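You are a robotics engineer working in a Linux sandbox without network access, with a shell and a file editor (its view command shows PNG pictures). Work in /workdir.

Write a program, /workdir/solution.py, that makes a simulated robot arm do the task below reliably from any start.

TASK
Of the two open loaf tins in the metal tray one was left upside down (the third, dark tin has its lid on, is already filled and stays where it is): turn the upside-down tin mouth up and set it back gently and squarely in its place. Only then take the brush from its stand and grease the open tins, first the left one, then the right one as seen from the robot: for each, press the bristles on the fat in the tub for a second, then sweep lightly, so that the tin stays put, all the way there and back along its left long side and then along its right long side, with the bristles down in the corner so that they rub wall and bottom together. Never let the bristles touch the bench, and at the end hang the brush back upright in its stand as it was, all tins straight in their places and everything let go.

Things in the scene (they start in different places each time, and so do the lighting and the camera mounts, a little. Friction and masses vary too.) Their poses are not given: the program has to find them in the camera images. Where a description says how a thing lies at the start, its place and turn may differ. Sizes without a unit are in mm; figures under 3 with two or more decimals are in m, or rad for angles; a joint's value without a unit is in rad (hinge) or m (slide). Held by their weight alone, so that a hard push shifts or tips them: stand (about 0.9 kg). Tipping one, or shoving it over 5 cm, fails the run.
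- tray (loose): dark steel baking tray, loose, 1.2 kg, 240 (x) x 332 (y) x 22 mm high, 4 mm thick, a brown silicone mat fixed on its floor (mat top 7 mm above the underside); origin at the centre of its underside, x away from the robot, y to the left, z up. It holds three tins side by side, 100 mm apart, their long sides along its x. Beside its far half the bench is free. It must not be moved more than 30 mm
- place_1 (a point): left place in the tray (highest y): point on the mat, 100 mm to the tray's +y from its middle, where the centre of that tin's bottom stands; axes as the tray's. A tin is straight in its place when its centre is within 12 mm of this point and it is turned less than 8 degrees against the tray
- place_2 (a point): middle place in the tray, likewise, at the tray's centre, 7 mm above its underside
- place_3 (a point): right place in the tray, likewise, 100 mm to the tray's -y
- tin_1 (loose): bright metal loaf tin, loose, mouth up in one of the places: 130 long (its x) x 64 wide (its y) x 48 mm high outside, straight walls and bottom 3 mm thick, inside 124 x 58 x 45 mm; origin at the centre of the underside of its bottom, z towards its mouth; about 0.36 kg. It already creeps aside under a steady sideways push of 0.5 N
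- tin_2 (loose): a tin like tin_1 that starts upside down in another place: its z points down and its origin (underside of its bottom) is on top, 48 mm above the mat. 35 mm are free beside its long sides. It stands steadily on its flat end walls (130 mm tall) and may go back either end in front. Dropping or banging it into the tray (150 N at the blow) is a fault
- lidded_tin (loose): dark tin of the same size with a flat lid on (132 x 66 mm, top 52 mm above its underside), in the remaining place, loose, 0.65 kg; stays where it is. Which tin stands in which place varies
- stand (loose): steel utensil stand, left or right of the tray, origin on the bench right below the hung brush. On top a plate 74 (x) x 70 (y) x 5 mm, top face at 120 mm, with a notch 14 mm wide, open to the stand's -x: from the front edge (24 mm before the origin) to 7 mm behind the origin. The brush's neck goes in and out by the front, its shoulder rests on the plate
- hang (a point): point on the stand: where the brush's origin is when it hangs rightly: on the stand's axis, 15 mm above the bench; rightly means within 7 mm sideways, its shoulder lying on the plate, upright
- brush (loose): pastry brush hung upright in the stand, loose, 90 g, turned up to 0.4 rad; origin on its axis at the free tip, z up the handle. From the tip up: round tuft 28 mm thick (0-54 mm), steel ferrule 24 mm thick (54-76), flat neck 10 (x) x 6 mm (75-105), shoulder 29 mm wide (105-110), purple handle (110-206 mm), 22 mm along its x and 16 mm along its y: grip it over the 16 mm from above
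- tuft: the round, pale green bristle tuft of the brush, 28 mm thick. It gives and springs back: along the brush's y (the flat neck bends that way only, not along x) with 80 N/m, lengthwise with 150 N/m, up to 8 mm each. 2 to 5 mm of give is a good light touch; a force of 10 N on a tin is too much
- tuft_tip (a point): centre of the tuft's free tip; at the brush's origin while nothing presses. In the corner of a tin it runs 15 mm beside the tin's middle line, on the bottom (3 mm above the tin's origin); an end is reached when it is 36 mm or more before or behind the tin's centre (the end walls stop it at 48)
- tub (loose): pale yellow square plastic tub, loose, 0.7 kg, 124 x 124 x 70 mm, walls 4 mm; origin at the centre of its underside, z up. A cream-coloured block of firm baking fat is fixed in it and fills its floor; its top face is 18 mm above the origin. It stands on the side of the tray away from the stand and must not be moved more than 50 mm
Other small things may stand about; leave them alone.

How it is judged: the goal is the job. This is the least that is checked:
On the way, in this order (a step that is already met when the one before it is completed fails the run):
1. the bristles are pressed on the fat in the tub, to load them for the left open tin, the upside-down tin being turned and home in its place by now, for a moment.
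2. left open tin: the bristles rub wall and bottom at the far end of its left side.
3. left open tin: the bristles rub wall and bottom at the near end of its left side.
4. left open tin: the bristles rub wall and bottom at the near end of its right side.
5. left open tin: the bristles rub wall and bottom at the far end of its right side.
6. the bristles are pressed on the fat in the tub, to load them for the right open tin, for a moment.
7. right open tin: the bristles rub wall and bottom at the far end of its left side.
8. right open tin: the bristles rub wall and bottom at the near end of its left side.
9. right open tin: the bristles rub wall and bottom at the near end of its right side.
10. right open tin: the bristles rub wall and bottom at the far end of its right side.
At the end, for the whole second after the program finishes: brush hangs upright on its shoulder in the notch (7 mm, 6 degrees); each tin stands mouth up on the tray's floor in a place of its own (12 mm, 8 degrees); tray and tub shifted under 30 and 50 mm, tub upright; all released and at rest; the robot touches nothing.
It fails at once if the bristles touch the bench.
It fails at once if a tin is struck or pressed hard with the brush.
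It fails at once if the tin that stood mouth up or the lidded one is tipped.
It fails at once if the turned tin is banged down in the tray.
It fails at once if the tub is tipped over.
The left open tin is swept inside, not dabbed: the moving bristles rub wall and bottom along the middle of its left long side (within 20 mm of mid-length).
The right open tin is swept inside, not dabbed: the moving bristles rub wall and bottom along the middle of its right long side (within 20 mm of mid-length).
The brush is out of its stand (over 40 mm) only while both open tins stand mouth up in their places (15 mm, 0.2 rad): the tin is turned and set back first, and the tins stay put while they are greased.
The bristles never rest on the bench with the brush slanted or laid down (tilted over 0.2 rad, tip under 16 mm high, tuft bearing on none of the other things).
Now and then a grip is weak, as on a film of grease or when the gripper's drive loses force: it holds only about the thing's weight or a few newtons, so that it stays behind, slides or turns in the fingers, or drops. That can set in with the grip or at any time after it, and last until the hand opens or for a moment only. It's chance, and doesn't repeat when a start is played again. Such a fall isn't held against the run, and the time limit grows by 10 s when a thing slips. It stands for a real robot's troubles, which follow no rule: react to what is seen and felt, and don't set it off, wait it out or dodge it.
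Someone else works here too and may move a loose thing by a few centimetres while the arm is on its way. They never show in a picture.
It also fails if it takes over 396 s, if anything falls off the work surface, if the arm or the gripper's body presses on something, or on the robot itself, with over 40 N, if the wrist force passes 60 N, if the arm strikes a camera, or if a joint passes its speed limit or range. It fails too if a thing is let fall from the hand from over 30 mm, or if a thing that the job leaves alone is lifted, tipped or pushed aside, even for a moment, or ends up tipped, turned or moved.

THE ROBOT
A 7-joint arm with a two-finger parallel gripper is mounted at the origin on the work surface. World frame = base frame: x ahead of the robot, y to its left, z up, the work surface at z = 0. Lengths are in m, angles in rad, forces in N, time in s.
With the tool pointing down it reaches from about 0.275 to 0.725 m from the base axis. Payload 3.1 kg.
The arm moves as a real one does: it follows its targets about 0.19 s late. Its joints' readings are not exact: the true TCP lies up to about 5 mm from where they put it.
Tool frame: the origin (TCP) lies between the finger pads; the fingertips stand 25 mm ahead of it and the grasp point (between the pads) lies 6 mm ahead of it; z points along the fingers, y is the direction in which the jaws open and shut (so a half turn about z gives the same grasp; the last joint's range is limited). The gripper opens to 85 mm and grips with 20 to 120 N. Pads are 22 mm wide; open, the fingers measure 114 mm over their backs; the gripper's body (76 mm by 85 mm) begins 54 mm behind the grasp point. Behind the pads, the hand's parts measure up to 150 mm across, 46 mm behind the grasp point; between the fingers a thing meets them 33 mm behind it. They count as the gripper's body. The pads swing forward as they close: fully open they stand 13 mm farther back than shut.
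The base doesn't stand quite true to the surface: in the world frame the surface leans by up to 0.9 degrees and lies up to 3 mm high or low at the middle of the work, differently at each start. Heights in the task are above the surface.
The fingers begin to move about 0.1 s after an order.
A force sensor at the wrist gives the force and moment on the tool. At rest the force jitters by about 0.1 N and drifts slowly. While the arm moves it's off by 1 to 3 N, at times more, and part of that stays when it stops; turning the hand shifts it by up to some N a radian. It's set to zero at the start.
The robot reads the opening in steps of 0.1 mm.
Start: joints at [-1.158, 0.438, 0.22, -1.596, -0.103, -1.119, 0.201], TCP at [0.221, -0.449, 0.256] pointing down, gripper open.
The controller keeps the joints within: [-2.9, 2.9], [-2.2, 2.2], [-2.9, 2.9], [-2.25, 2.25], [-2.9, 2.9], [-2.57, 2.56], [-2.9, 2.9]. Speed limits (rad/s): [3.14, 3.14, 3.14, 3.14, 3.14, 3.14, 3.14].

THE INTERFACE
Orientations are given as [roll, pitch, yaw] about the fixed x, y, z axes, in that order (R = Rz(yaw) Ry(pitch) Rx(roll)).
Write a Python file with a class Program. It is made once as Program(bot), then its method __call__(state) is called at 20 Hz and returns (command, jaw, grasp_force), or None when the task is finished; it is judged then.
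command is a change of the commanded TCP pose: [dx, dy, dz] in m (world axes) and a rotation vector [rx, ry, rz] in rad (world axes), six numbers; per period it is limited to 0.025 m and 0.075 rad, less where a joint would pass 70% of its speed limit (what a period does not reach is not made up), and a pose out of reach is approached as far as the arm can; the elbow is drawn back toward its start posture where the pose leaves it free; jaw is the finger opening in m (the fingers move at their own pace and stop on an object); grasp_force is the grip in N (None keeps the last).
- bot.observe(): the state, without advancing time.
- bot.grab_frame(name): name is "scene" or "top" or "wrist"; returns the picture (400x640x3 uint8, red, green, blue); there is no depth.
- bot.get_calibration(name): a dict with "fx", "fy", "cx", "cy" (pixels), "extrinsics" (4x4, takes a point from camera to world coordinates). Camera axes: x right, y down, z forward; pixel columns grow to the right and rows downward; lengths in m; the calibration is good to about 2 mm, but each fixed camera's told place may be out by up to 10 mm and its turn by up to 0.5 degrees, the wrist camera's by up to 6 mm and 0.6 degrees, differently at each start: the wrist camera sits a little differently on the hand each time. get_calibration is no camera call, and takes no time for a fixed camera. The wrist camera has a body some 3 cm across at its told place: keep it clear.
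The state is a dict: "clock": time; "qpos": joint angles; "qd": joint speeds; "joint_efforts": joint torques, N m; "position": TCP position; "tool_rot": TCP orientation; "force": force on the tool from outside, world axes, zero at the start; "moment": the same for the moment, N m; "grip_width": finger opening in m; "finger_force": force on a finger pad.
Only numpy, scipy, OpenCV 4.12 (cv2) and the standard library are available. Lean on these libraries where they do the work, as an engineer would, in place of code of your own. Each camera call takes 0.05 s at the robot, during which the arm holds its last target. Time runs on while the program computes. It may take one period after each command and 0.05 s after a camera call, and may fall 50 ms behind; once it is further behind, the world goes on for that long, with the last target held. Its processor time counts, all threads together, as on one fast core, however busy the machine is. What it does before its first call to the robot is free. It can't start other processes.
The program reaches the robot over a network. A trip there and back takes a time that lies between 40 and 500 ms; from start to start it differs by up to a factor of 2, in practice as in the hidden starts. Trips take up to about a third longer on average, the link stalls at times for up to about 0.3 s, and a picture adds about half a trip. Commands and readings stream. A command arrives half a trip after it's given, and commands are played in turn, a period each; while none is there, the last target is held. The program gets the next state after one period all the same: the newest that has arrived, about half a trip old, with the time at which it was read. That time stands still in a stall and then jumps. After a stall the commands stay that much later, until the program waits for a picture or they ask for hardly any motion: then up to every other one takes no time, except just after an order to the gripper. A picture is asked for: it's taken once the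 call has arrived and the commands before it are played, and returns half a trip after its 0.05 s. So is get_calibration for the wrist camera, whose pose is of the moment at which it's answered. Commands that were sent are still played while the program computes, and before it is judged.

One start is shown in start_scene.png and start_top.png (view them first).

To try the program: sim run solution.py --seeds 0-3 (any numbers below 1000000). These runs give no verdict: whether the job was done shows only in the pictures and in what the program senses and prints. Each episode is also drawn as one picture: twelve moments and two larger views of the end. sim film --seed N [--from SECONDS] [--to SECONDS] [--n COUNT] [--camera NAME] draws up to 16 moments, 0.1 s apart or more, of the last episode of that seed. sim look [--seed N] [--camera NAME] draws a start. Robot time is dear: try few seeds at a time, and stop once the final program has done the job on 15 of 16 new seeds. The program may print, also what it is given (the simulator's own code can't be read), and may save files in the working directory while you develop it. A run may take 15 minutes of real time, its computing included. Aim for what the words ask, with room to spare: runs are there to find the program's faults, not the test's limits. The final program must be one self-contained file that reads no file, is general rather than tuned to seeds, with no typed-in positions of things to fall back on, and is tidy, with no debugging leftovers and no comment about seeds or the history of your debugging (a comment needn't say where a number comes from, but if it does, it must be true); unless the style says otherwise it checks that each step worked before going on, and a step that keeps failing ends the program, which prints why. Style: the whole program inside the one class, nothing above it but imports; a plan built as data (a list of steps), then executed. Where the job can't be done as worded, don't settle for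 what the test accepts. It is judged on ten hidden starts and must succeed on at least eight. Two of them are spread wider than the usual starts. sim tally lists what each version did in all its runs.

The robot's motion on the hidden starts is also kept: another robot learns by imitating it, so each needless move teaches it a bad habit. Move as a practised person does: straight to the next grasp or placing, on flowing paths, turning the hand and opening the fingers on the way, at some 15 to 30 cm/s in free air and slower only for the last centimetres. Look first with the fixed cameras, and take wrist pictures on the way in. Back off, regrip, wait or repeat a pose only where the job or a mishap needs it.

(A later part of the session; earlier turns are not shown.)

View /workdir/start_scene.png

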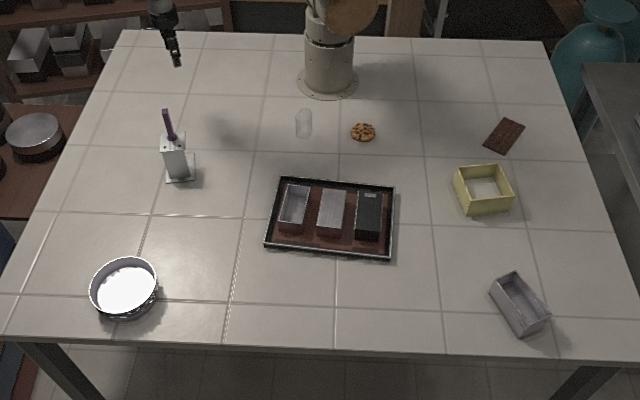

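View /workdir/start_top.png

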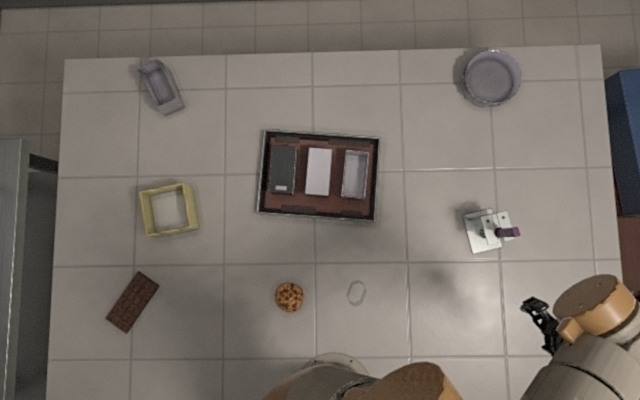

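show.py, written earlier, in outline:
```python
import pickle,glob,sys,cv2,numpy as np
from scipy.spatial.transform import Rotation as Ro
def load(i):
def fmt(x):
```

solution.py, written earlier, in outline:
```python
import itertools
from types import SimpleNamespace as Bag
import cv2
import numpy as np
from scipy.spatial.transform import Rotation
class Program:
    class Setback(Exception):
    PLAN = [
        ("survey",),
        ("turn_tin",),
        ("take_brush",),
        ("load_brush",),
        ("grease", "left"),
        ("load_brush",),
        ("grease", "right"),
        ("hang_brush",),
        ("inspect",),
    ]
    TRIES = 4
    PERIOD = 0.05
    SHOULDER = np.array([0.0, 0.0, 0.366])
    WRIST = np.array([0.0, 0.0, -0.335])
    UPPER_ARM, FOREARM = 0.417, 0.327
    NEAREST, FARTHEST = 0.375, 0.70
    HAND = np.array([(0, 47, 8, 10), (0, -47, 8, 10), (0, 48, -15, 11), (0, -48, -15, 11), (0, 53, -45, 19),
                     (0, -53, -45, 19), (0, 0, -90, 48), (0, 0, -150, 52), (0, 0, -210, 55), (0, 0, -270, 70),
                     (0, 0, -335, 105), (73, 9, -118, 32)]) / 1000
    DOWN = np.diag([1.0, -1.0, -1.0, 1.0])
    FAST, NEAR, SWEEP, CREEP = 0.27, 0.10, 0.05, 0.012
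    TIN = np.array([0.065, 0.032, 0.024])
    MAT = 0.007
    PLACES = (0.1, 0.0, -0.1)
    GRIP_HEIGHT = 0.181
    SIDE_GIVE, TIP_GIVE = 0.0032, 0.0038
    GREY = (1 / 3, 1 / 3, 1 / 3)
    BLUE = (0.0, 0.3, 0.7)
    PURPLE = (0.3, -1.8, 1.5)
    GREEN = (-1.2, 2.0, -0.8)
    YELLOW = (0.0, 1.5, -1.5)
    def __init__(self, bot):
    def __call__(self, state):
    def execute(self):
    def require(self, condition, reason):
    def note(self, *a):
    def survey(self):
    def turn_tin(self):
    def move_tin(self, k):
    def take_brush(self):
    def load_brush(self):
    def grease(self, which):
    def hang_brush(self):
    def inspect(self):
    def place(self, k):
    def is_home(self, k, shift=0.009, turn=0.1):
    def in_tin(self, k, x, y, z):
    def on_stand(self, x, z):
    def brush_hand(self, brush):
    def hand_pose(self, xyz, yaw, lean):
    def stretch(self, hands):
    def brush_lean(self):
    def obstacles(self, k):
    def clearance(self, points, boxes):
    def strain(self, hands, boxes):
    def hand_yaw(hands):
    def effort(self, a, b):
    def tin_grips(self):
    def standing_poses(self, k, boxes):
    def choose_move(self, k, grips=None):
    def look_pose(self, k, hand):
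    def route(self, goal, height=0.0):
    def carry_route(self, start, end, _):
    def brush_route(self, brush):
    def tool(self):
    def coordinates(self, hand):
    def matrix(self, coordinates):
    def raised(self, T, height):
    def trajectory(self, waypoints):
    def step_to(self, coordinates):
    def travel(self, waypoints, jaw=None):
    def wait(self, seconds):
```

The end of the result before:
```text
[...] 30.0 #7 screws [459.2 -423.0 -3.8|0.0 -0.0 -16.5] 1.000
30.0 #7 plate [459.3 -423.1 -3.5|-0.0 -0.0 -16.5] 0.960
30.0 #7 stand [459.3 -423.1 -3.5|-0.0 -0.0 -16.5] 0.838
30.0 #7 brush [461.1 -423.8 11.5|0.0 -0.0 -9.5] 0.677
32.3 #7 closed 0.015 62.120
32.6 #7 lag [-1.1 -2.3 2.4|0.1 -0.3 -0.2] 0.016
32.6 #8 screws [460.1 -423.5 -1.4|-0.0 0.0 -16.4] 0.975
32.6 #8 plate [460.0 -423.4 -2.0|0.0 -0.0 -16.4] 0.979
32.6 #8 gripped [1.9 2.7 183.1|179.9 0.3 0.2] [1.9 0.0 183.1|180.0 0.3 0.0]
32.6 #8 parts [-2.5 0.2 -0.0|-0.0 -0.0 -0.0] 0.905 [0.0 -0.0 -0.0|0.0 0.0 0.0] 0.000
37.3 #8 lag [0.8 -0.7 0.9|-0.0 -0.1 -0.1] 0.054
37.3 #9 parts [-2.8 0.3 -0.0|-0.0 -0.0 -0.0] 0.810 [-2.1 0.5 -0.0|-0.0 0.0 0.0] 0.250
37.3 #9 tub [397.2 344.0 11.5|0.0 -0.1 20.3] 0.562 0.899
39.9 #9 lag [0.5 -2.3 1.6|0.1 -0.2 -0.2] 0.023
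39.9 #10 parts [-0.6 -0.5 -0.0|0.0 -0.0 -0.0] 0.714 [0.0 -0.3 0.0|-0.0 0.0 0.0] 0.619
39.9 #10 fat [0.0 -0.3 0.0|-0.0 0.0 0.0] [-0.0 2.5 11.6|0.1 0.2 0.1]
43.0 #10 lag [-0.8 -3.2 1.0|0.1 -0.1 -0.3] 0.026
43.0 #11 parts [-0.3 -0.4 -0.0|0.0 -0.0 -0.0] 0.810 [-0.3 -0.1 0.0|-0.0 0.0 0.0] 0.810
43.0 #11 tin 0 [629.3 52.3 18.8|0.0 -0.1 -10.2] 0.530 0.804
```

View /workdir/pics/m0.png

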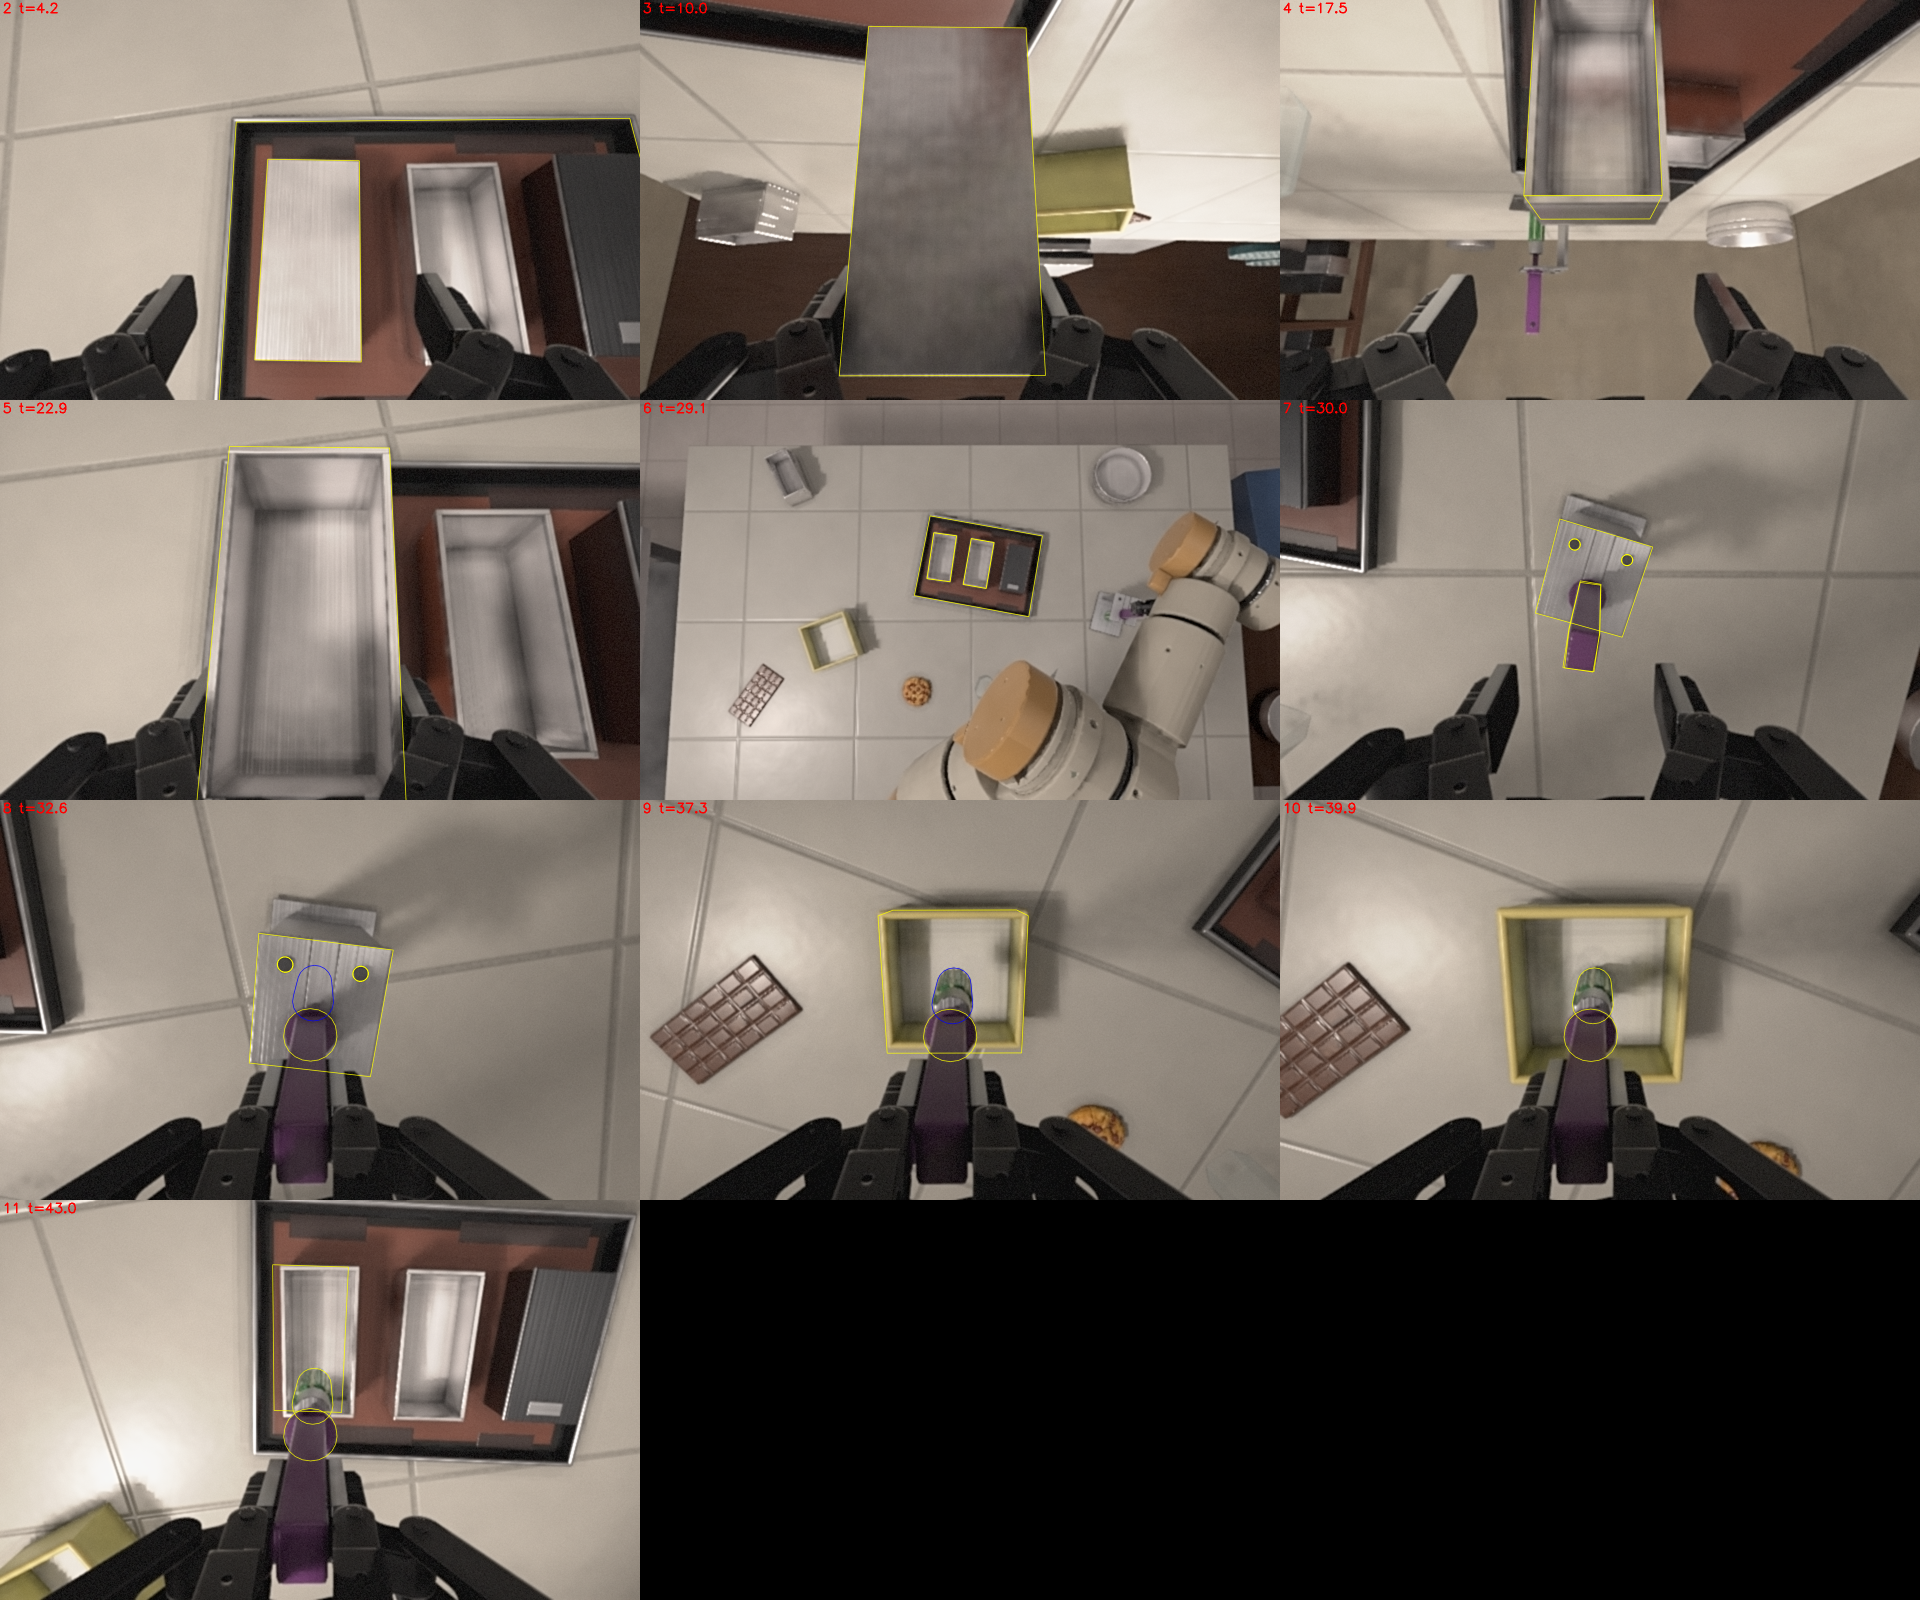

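```bash
cd /workdir; cat > st.py <<'E'
from show import *
np.set_printoptions(precision=1,suppress=True,linewidth=200)
L=load(int(sys.argv[1]));a=sys.argv[2:]
step=int(a.pop()) if len(a)%2 else 1
for t0,t1 in zip(a[::2],a[1::2]):
  for st,tg,jaw in [s for s in L['states'] if float(t0)<=s[0]['clock']<=float(t1)][::step]:
    print('%.2f'%st['clock'],st['position']*1e3,(st['position']-tg[:3])*1e3,'F',st['force'],'M',(st['moment']*100).round(),'qd %.3f'%np.abs(st['qd']).max(),'w %.1f ff %.0f jaw %.0f'%(st['grip_width']*1e3,st['finger_force'],jaw*1e3))
  print()
E
python3 st.py -1 0 1.2 3.5 7.2 11 13.3 24 26.3 38.6 40.6 44 45 2
cat > crop.py <<'E'
from show import *
L=load(int(sys.argv[1]));x,y,w,h,k=map(int,sys.argv[2].split(','));ov=sys.argv[3]=='o'
ims=[overlay(L,int(n),k,ov)[y*k:(y+h)*k,x*k:(x+w)*k] for n in sys.argv[4:]]
c=max(1,1920//(w*k));c=min(c,len(ims));ims+=[ims[0]*0]*(-len(ims)%c)
cv2.imwrite('pics/m1.png',np.vstack([np.hstack(ims[i:i+c]) for i in range(0,len(ims),c)]))
E
python3 crop.py -1 265,150,90,130,7 n 9 10 11
```

View /workdir/pics/m1.png

```text
0.00 [ 219.5 -445.1  250.8] [-0.1 -0.2  0. ] F [0. 0. 0.] M [-0. -0. -1.] qd 0.013 w 85.4 ff 0 jaw 84
0.95 [ 219.4 -445.2  250.9] [-2.1 -2.8  0.6] F [-0.2 -0.5  0.1] M [-0.  2. -0.] qd 0.005 w 85.4 ff 0 jaw 84
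1.05 [ 219.4 -445.2  250.8] [ -8.6 -11.6   2.3] F [-0.3 -0.3 -0.1] M [-1.  2. -1.] qd 0.003 w 85.4 ff 0 jaw 84
1.15 [ 219.4 -445.2  250.8] [-20.5 -27.8   5.4] F [-0.1 -0.2 -0.1] M [-1.  1.  1.] qd 0.003 w 84.1 ff 0 jaw 84

3.50 [545.7  -1.  168.6] [-38.  -52.8  14.1] F [-0.4  0.2 -1.5] M [11. 47.  1.] qd 0.552 w 84.0 ff 0 jaw 84
3.60 [560.1  19.2 164.4] [-23.9 -33.   10. ] F [-1.8  0.  -1.9] M [10. 51.  2.] qd 0.409 w 84.0 ff 0 jaw 84
3.70 [571.   35.1 161. ] [-12.9 -17.1   6.6] F [-0.9 -0.2 -0.6] M [12. 51.  4.] qd 0.315 w 84.0 ff 0 jaw 84
3.80 [577.7  44.5 159.1] [-6.3 -7.6  4.7] F [-0.9 -0.  -0.6] M [12. 53.  4.] qd 0.299 w 84.0 ff 0 jaw 84
3.90 [581.6  47.4 159.4] [-3.8  1.  -1.9] F [-1.1 -0.6 -1.2] M [ 8. 53.  1.] qd 0.269 w 84.0 ff 0 jaw 84
4.53 [585.   47.9 160. ] [-0.   1.3  1.9] F [-1.2 -0.4 -0.9] M [ 5. 55. -1.] qd 0.007 w 84.0 ff 0 jaw 84
4.63 [585.   48.5 159.9] [ 1.   1.5 12.8] F [-1.2 -0.2 -0.6] M [ 7. 56. -1.] qd 0.004 w 84.0 ff 0 jaw 84
4.73 [584.9  48.6 159.8] [ 2.9  0.7 32.6] F [-1.3 -0.6 -0.6] M [ 6. 54. -1.] qd 0.088 w 84.0 ff 0 jaw 84
4.83 [585.   48.6 159. ] [ 5.  -0.3 54.5] F [-1.1 -0.5 -0.1] M [ 7. 51.  2.] qd 0.192 w 84.0 ff 0 jaw 84
4.93 [583.5  48.6 153.2] [ 4.9 -0.8 67.2] F [-1.2 -0.4  0.5] M [ 4. 52. -2.] qd 0.290 w 84.0 ff 0 jaw 84
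5.03 [582.9  52.1 140. ] [ 4.7  2.4 67.1] F [-0.6 -0.3 -0.2] M [11. 49.  2.] qd 0.427 w 84.0 ff 0 jaw 84
5.13 [580.8  53.  120.6] [ 2.6  3.3 58. ] F [-2.5 -0.9 -1.5] M [ 8. 50. -1.] qd 0.529 w 84.0 ff 0 jaw 84
5.23 [578.4  53.2  99.8] [ 0.3  3.5 45.3] F [-1.  -0.8 -1.3] M [11. 57.  2.] qd 0.483 w 84.0 ff 0 jaw 84
5.33 [577.1  51.4  83.3] [-1.   1.7 33.9] F [-1.3 -0.9 -1.1] M [ 6. 54. -2.] qd 0.366 w 84.0 ff 0 jaw 84
5.43 [576.4  53.   69.9] [-1.7  3.3 22.4] F [-1.3 -0.5 -1.1] M [ 6. 56. -0.] qd 0.313 w 84.0 ff 0 jaw 84
5.53 [576.2  55.4  59.5] [-1.9  5.7 12.2] F [-1.2 -0.4 -0.7] M [10. 58.  2.] qd 0.279 w 84.0 ff 0 jaw 84
5.63 [576.7  55.4  52.4] [-1.4  5.7  5.1] F [-1.8  0.  -0.9] M [ 9. 56.  2.] qd 0.241 w 84.0 ff 0 jaw 84
5.73 [577.1  53.8  48.4] [-1.1  4.1  1.1] F [-0.7 -0.7  0. ] M [ 7. 55.  1.] qd 0.211 w 84.0 ff 0 jaw 84
5.83 [577.6  52.8  46.8] [-0.5  3.1 -0.4] F [-1.2 -0.3 -0.9] M [10. 56. -1.] qd 0.201 w 84.0 ff 0 jaw 0
5.93 [578.   52.3  45.8] [-0.1  2.5 -1.5] F [-0.9 -0.2 -0.6] M [ 7. 55.  1.] qd 0.189 w 84.0 ff 0 jaw 0
6.03 [578.1  52.   44.7] [ 0.   2.3 -2.6] F [-0.8 -0.1 -0.3] M [ 9. 52.  2.] qd 0.182 w 84.0 ff 0 jaw 0
6.13 [577.   51.3  43.5] [-1.1  1.6 -3.8] F [-1.6 -0.5 -1.2] M [ 7. 57.  0.] qd 0.170 w 80.5 ff 0 jaw 0
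6.23 [577.5  51.5  44.5] [-0.7  1.8 -2.8] F [-1.4 -0.6 -0.6] M [ 9. 53. -1.] qd 0.164 w 67.1 ff 0 jaw 0
6.33 [577.5  51.6  45. ] [-0.6  1.9 -2.3] F [-1.6 -0.2  0.7] M [12. 51.  0.] qd 0.156 w 63.1 ff 91 jaw 0
6.43 [577.4  51.7  45.1] [-0.7  2.  -3. ] F [-1.  -0.9 -2.5] M [-4. 70. -9.] qd 0.142 w 63.1 ff 90 jaw 0
6.53 [577.4  51.8  45.2] [-0.7  2.  -5.3] F [-1.1 -0.8 -3.2] M [ 4. 86. -6.] qd 0.132 w 63.1 ff 90 jaw 0
6.63 [577.4  51.9  45.2] [ -0.7   2.1 -10.2] F [-1.3 -0.3 -3.6] M [12. 98. -2.] qd 0.127 w 63.1 ff 90 jaw 0
6.73 [577.3  51.9  45.5] [ -0.8   2.2 -18.2] F [-1.2 -0.3 -4.1] M [ 18. 108.   2.] qd 0.120 w 63.1 ff 90 jaw 0
6.83 [577.3  51.9  46.7] [ -0.8   2.2 -28.9] F [-1.4 -0.3 -4.5] M [ 18. 110.   2.] qd 0.110 w 63.1 ff 90 jaw 0
6.93 [577.3  51.9  49.5] [ -0.7   2.2 -40.1] F [-1.2 -0.4 -4.1] M [ 16. 107.  -0.] qd 0.108 w 63.1 ff 90 jaw 0
7.03 [577.1  52.7  54.2] [ -0.6   3.3 -48.5] F [-0.8 -1.  -4.7] M [ 18. 111.   1.] qd 0.165 w 63.1 ff 90 jaw 0
7.13 [577.1  51.5  62.6] [  0.2   2.6 -49.9] F [-1.8  0.5 -4.4] M [ 23. 112.   3.] qd 0.245 w 63.1 ff 90 jaw 0

11.03 [553.1  37.9 127.1] [-0.4  2.1  6.8] F [ 0.4 -1.  -2.5] M [-134.   -7.   -2.] qd 0.094 w 63.1 ff 90 jaw 0
11.13 [553.2  37.9 123.8] [-0.4  2.   4.7] F [ 0.1 -1.1 -2.5] M [-133.   -7.   -1.] qd 0.094 w 63.1 ff 90 jaw 0
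11.23 [553.3  37.9 121.7] [-0.3  2.   3.8] F [ 0.2 -0.2 -2.6] M [-134.   -8.   -2.] qd 0.086 w 63.1 ff 90 jaw 0
11.33 [553.3  37.9 120.2] [-0.2  2.   3.4] F [-0.1 -0.7 -2.6] M [-132.   -5.   -1.] qd 0.087 w 63.1 ff 90 jaw 0
11.43 [553.3  37.9 118.9] [-0.3  2.   2.8] F [ 0.4 -0.5 -2.8] M [-133.   -5.   -2.] qd 0.081 w 63.1 ff 90 jaw 0
11.53 [553.4  37.9 118.4] [-0.2  2.   2.7] F [-0.  -3.4  5.9] M [-39.  24.  12.] qd 0.080 w 63.1 ff 90 jaw 0
11.63 [553.5  37.9 118.3] [-0.1  2.   2.7] F [-0.3 -6.8 16.5] M [78. 66. 33.] qd 0.081 w 63.1 ff 91 jaw 0
11.73 [553.6  37.8 118.3] [0.  2.  2.7] F [-0.2 -8.9 23.2] M [156.  91.  53.] qd 0.072 w 63.1 ff 92 jaw 0
11.83 [553.6  37.9 118.2] [0.1 2.  2.7] F [ -0.7 -10.2  27.7] M [208. 112.  63.] qd 0.068 w 63.1 ff 92 jaw 0
11.93 [553.7  37.8 118.2] [0.1 1.9 2.6] F [ -0.6 -11.   30.4] M [237. 121.  73.] qd 0.066 w 63.1 ff 93 jaw 0
12.03 [553.9  38.1 118.2] [0.3 2.2 2.6] F [ -0.3 -10.5  30.9] M [257. 114.  50.] qd 0.062 w 63.1 ff 93 jaw 0
12.13 [553.9  38.1 118.2] [0.3 2.2 2.6] F [ -0.4 -11.2  33.1] M [280. 116.  49.] qd 0.060 w 63.1 ff 93 jaw 0
12.23 [553.9  38.1 118.2] [0.3 2.2 2.6] F [ -0.2 -11.6  34.9] M [293. 120.  54.] qd 0.057 w 63.1 ff 93 jaw 0
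12.33 [553.9  38.1 118.2] [0.3 2.2 2.6] F [ -0.  -12.2  36.6] M [309. 120.  57.] qd 0.054 w 63.1 ff 93 jaw 0
12.43 [553.9  38.1 118.2] [0.4 2.2 2.6] F [ -0.2 -12.7  37.9] M [322. 120.  59.] qd 0.053 w 63.1 ff 93 jaw 0
12.53 [553.9  38.1 118.2] [0.4 2.2 2.6] F [  0.1 -13.1  39.2] M [333. 120.  61.] qd 0.052 w 63.1 ff 93 jaw 84
12.63 [553.9  38.1 118.2] [0.3 2.2 2.6] F [  0.  -13.6  40.5] M [344. 120.  63.] qd 0.048 w 63.1 ff 93 jaw 84
12.73 [554.1  38.5 118.2] [0.5 2.6 2.6] F [  0.2 -12.4  39.8] M [349. 108.  34.] qd 0.047 w 63.1 ff 93 jaw 84
12.83 [554.4  37.5 115.6] [0.8 1.6 0.1] F [ 3.5 -4.5 -2.1] M [-120.  -25.  -29.] qd 0.129 w 66.6 ff 0 jaw 84
12.93 [552.8  38.3 113.6] [-0.8  2.4 -1.9] F [-0.2 -0.2  1.8] M [-68.  -2.   0.] qd 0.049 w 80.1 ff 0 jaw 84
13.03 [552.9  38.5 113.4] [-0.7  2.6 -2.3] F [ 0.3 -0.6  0.5] M [-80.  -3.  -3.] qd 0.041 w 84.0 ff 0 jaw 84
13.13 [553.2  38.2 113.7] [-0.3  2.3 -4.1] F [ 0.6 -0.7  1.9] M [-72.  -5.  -4.] qd 0.037 w 84.0 ff 0 jaw 84
13.23 [552.9  38.4 113.4] [ -0.7   2.5 -11.9] F [ 0.3 -0.5  1. ] M [-75.  -4.  -2.] qd 0.037 w 84.0 ff 0 jaw 84

24.02 [581.6  49.8  50.5] [-0.9  1.9  6.1] F [-1.3  0.1 -4.6] M [ 14. 104.   1.] qd 0.082 w 63.0 ff 90 jaw 0
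24.12 [581.9  50.   47.5] [-0.6  2.1  4.4] F [-1.  -0.2 -4.3] M [ 15. 103.   1.] qd 0.047 w 63.0 ff 90 jaw 0
24.23 [582.1  50.1  45.7] [-0.4  2.2  3.7] F [-1.5 -0.5 -2.3] M [13. 99.  1.] qd 0.045 w 63.0 ff 90 jaw 0
24.32 [583.1  50.1  45.4] [0.6 2.2 4.6] F [-7.1  0.9 13.1] M [68. 73. 17.] qd 0.043 w 63.0 ff 92 jaw 0
24.43 [584.3  50.   45.4] [1.8 2.1 5.3] F [-8.2  0.9 18.9] M [75. 44. 17.] qd 0.032 w 63.0 ff 92 jaw 0
24.52 [585.4  50.   45.3] [2.9 2.  5.5] F [-10.1   1.6  26.2] M [94. 10. 19.] qd 0.033 w 63.0 ff 93 jaw 0
24.62 [586.4  49.9  45.3] [3.9 2.  5.5] F [-11.    2.3  33.5] M [103. -25.  19.] qd 0.028 w 63.0 ff 94 jaw 0
24.73 [587.3  49.8  45.3] [4.8 1.9 5.5] F [-13.5   2.8  39.3] M [112. -51.  16.] qd 0.025 w 63.0 ff 95 jaw 0
24.82 [587.9  49.7  45.2] [5.4 1.8 5.4] F [-13.5   3.   42.6] M [116. -68.  16.] qd 0.025 w 63.0 ff 95 jaw 0
24.93 [588.1  49.7  45.2] [5.6 1.8 5.4] F [-14.    3.1  44.5] M [115. -76.  14.] qd 0.027 w 63.0 ff 95 jaw 0
25.02 [588.4  49.7  45.2] [5.9 1.7 5.4] F [-13.3   2.8  45.2] M [129. -99.  19.] qd 0.020 w 63.1 ff 95 jaw 0
25.12 [588.4  49.6  45.2] [5.9 1.7 5.4] F [-14.2   3.   45.9] M [128. -90.  22.] qd 0.028 w 63.1 ff 96 jaw 0
25.23 [588.4  49.6  45.1] [5.9 1.7 5.3] F [-14.8   3.3  46.6] M [132. -85.  22.] qd 0.023 w 63.1 ff 96 jaw 0
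25.32 [588.4  49.6  45.1] [5.9 1.7 5.3] F [-16.4   3.9  49.4] M [144. -84.  25.] qd 0.019 w 63.1 ff 96 jaw 0
25.43 [588.7  49.6  45.1] [6.2 1.7 5.3] F [-14.    3.5  47.3] M [ 134. -105.   17.] qd 0.023 w 63.1 ff 96 jaw 0
25.52 [588.7  49.6  45.1] [6.2 1.7 5.3] F [-15.2   3.8  49.3] M [141. -97.  18.] qd 0.017 w 63.1 ff 96 jaw 84
25.62 [588.7  49.6  45.1] [6.2 1.7 5.3] F [-16.3   3.9  51.3] M [149. -95.  22.] qd 0.015 w 63.1 ff 96 jaw 84
25.73 [588.8  49.6  45.1] [6.3 1.7 5.3] F [-15.6   3.7  50.7] M [ 145. -111.   22.] qd 0.058 w 63.1 ff 96 jaw 84
25.82 [587.8  49.8  43.4] [5.3 1.9 3.6] F [-1.3 -0.7  0.5] M [ 5. 52. -0.] qd 0.127 w 66.6 ff 0 jaw 84
25.93 [586.2  51.3  40.7] [3.7 3.4 0.9] F [0.7 0.3 0.8] M [10. 36.  5.] qd 0.038 w 80.0 ff 0 jaw 84
26.02 [584.2  50.6  39.1] [ 1.7  2.7 -0.9] F [-2.1 -0.1 -1.4] M [ 6. 62.  0.] qd 0.035 w 84.0 ff 0 jaw 84
26.12 [584.3  50.4  39.4] [ 1.8  2.5 -2.6] F [-0.5 -0.5 -0.2] M [ 7. 50.  1.] qd 0.018 w 84.0 ff 0 jaw 84
26.23 [583.7  50.4  39. ] [  1.2   2.5 -10.5] F [-1.1 -0.4 -0.3] M [ 8. 51.  1.] qd 0.011 w 84.0 ff 0 jaw 84

38.61 [397.7 346.5 213.3] [-0.6  2.6  5.5] F [-2.4 -0.8 -1. ] M [-2.  7.  3.] qd 0.097 w 15.3 ff 62 jaw 0
38.71 [398.  346.3 210.3] [-0.4  2.5  2.6] F [-1.6 -0.9 -0.8] M [-3.  6.  2.] qd 0.076 w 15.3 ff 62 jaw 0
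38.81 [398.3 346.  208.2] [-0.   2.2  0.5] F [-1.9 -1.  -0.9] M [-4.  6.  3.] qd 0.063 w 15.3 ff 62 jaw 0
38.91 [398.5 345.5 207. ] [ 0.2  1.7 -0.8] F [-1.7 -1.1 -0.7] M [-2.  6.  1.] qd 0.059 w 15.3 ff 62 jaw 0
39.01 [398.2 344.9 206.1] [-0.2  1.  -1.6] F [-1.7 -0.9 -0.6] M [-2.  5.  3.] qd 0.057 w 15.3 ff 62 jaw 0
39.11 [397.  344.4 205.3] [-1.3  0.6 -2.4] F [-2.1 -0.3 -0.9] M [-1.  6.  2.] qd 0.056 w 15.3 ff 62 jaw 0
39.21 [397.1 344.7 205.3] [-1.3  0.8 -2.4] F [-2.3 -0.7 -0.8] M [-1.  7.  2.] qd 0.051 w 15.3 ff 62 jaw 0
39.31 [397.6 345.4 205.8] [-0.7  1.5 -1.9] F [-1.9 -0.9 -0.8] M [-2.  6.  1.] qd 0.047 w 15.3 ff 62 jaw 0
39.41 [397.8 345.6 205.9] [-0.6  1.8 -1.8] F [-1.8 -0.9 -0.8] M [-3.  7.  2.] qd 0.044 w 15.3 ff 62 jaw 0
39.51 [397.8 345.8 205.9] [-0.5  1.9 -1.8] F [-2.  -0.8 -0.9] M [-3.  7.  2.] qd 0.042 w 15.3 ff 62 jaw 0
39.91 [398.  346.1 206.1] [-0.3  2.3 -1.6] F [-2.  -0.9 -0.4] M [-4.  5.  3.] qd 0.011 w 15.3 ff 62 jaw 0
40.01 [398.  346.2 206.1] [-0.3  2.3 -1.6] F [-2.  -0.8 -0.7] M [-4.  6.  1.] qd 0.004 w 15.3 ff 62 jaw 0
40.11 [398.  346.1 206.1] [-0.3  2.3 -1.6] F [-2.  -0.6 -0.7] M [-2.  6.  1.] qd 0.005 w 15.3 ff 62 jaw 0
40.21 [398.1 346.1 206.1] [-0.3  2.3 -1.6] F [-1.9 -0.8 -0.7] M [-4.  6.  2.] qd 0.023 w 15.3 ff 62 jaw 0
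40.31 [398.1 346.1 206.1] [-0.2  2.3 -2.4] F [-1.9 -0.8 -0.8] M [-1.  6.  1.] qd 0.032 w 15.3 ff 62 jaw 0
40.41 [398.1 346.2 206.1] [-0.2  2.3 -7.4] F [-2.1 -0.7 -0.7] M [-1.  6.  1.] qd 0.035 w 15.3 ff 62 jaw 0
40.51 [398.1 346.3 206.1] [ -0.3   2.4 -19.1] F [-2.  -0.8 -0.6] M [-1.  8.  2.] qd 0.031 w 15.3 ff 62 jaw 0

44.02 [596.4  63.2 221.2] [ 2.2 -4.4 32.6] F [-1.9 -0.3 -0.7] M [-2.  5.  1.] qd 0.306 w 15.3 ff 62 jaw 0
44.12 [595.5  65.2 210. ] [ 1.6 -4.2 24.9] F [-1.4  0.1 -0.3] M [-5.  8. -0.] qd 0.278 w 15.3 ff 62 jaw 0
44.22 [594.9  66.3 200.7] [ 1.3 -4.9 18. ] F [-0.9 -0.6 -1. ] M [-10.   7.   2.] qd 0.227 w 15.3 ff 62 jaw 0
44.32 [594.2  67.9 193. ] [ 0.9 -5.2 12.6] F [-1.6 -0.4 -0.8] M [-13.   4.   3.] qd 0.174 w 15.3 ff 61 jaw 0
44.42 [594.   69.6 187.8] [ 0.8 -5.   9.2] F [-1.7 -0.5  0.1] M [-18.  -3.   1.] qd 0.117 w 15.3 ff 62 jaw 0
44.52 [594.5  71.1 185.7] [ 1.4 -4.4  8.2] F [-2.1  0.5 12.6] M [ 2. 62.  0.] qd 0.072 w 15.3 ff 63 jaw 0
44.62 [594.9  71.9 185.4] [ 1.9 -3.9  8.3] F [-6.8 -0.6 34.8] M [ -4. 187.  -1.] qd 0.045 w 15.3 ff 66 jaw 0
44.72 [595.6  72.6 185.1] [ 2.6 -3.3  8.1] F [-8.6 -0.2 51. ] M [-16. 258.  -3.] qd 0.040 w 15.3 ff 68 jaw 0
```

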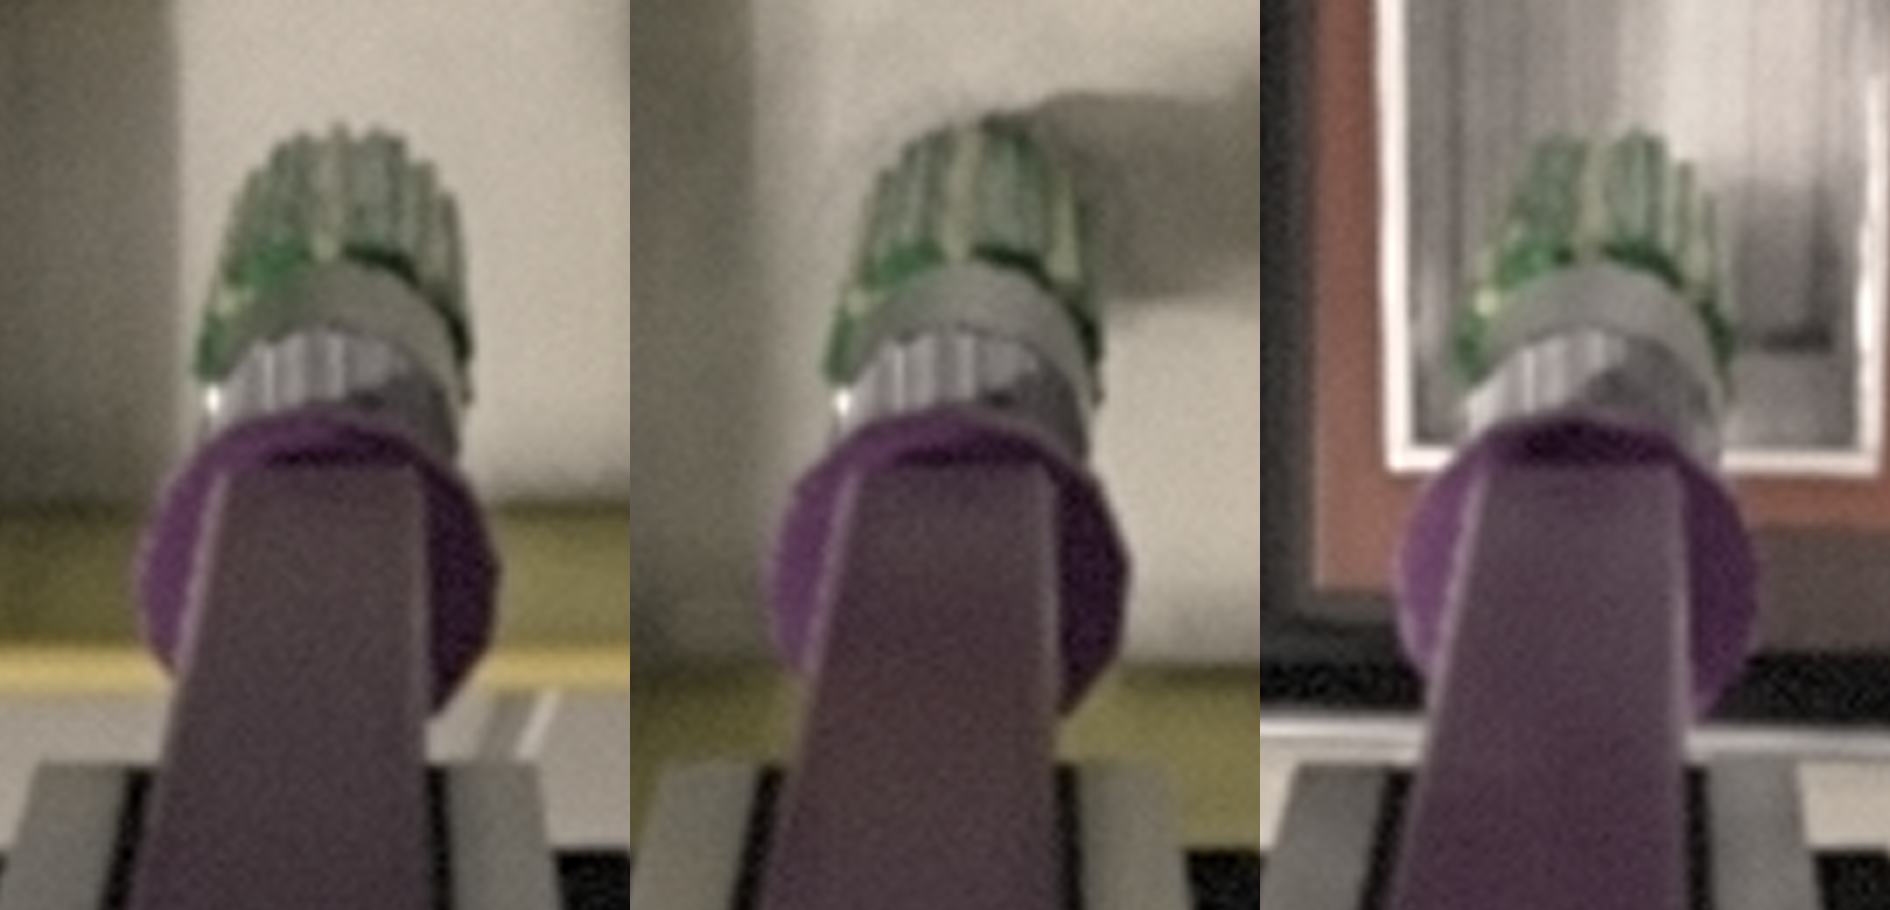

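```bash
cd /workdir; cat > rp.py <<'E'
from show import *
from solution import Program
def setup(i):
    L=load(i);P=Program(None);P.white=L['white'][0];P.note=lambda *a:print('  ',*map(fmt,a));return L,P
def view(L,P,n):
    pic,lens,T,st=L['pics'][n];v=P.make_view(pic,lens,T);P.state=st;v.tool=P.tool();return v
def noted(L,key,n=None): return [a for t,m,a in L['notes'] if a[0]==key and n in (None,m)]
E
cat > t7.py <<'E'
from rp import *
L,P=setup(-1);box=P.box
tub=noted(L,'tub')[0][1]@P.pose((0,0,-.008))
B=noted(L,'gripped')[0][2]
for n in (9,10):
    v=view(L,P,n);v.hidden=P.cover(v,[P.apply(v.tool@B,p) for p in (P.handle,P.collar,P.tuft)],7);v.hidden[262:]|=P.cover(v,[P.apply(v.tool,box((-20,20),(-40,40),(-40,24)))])[262:]
    for name,parts in [('outer',[(box((-62,62),(-62,62),(70,)),P.YELLOW,1)]),('inner',[(box((-58,58),(-58,58),(70,)),(.5,.5,0),-1)]),('fat',[(box((-58,58),(-58,58),(18,)),P.YELLOW,-1)])]:
        T,q=P.fit([v],parts,tub,P.spread(.02,.02,.005,.1),(8,5,3,2));print(n,name,fmt(T),q)
    im=P.flatten(v,tub@P.pose((0,0,.07)),(.08,.08),.0002);cv2.imwrite('pics/a%d.png'%n,(im[:,:,::-1]*150).clip(0,255))
cv2.imwrite('pics/m1.png',np.hstack([cv2.imread('pics/a%d.png'%n) for n in (9,10)]))
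for n in (2,11):
  v=view(L,P,n)
  if n==11: v.hidden=P.cover(v,[P.apply(v.tool@B,p) for p in (P.handle,P.collar,P.tuft)],7)
  for y in (.1,0):
    T=noted(L,'tray')[0][1]@P.pose((0,y,.033))
    T,q=P.fit([v],P.tin_top,T,P.spread(.02,.02,.005,.1),(8,5,3,2));print(n,y,fmt(T),q)
    T,q=P.fit([v],[(box((-62,62),(-29,29),(24,)),P.BLUE,-1)],T,P.spread(.02,.02,.005,.1),(3,2));print('   inner',fmt(T),q)
  T,q=P.fit([v],P.tray_rim,noted(L,'tray')[0][1],P.spread(.02,.02,.02,.1),(8,5,3,2));print(n,'tray',fmt(T),q)
E
python3 t7.py
```

View /workdir/pics/m1.png

```text
9 outer [401.5 345.6 11.6|0.0 -0.1 20.3] 0.991869918699187
9 inner [399.7 345.3 4.2|0.0 -0.2 20.3] 0.8090909090909091
9 fat [392.4 343.9 -7.3|0.0 -0.1 20.5] 0.8295454545454546
10 outer [400.2 345.5 9.6|0.0 -0.1 20.4] 0.984
10 inner [398.6 344.7 5.3|0.0 -0.1 20.3] 0.8205128205128205
10 fat [391.7 343.9 -4.7|0.0 -0.1 20.5] 0.7647058823529411
2 0.1 [621.6 41.6 33.2|0.0 0.1 -10.6] 1.0
   inner [620.7 41.0 36.5|0.0 0.1 -10.7] 0.475177304964539
2 0 [603.0 -56.6 32.3|-0.0 0.1 -8.0] 0.75
   inner [603.0 -56.3 32.3|0.0 0.1 -8.1] 0.7266187050359713
2 tray [603.6 -56.6 -1.3|-0.3 0.2 -9.2] 0.9745762711864406
11 0.1 [619.2 44.7 34.7|-0.0 0.0 -9.3] 0.9
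   inner [619.5 44.8 32.9|-0.0 -0.0 -9.3] 0.8
11 0 [608.8 -56.9 32.0|-0.1 -0.0 -10.2] 1.0
   inner [609.0 -56.8 31.7|0.0 -0.0 -10.3] 1.0
11 tray [608.3 -57.9 1.0|0.7 0.4 -11.2] 0.9714285714285714
[ WARN:0@0.379] global loadsave.cpp:1063 imwrite_ Unsupported depth image for selected encoder is fallbacked to CV_8U.
```

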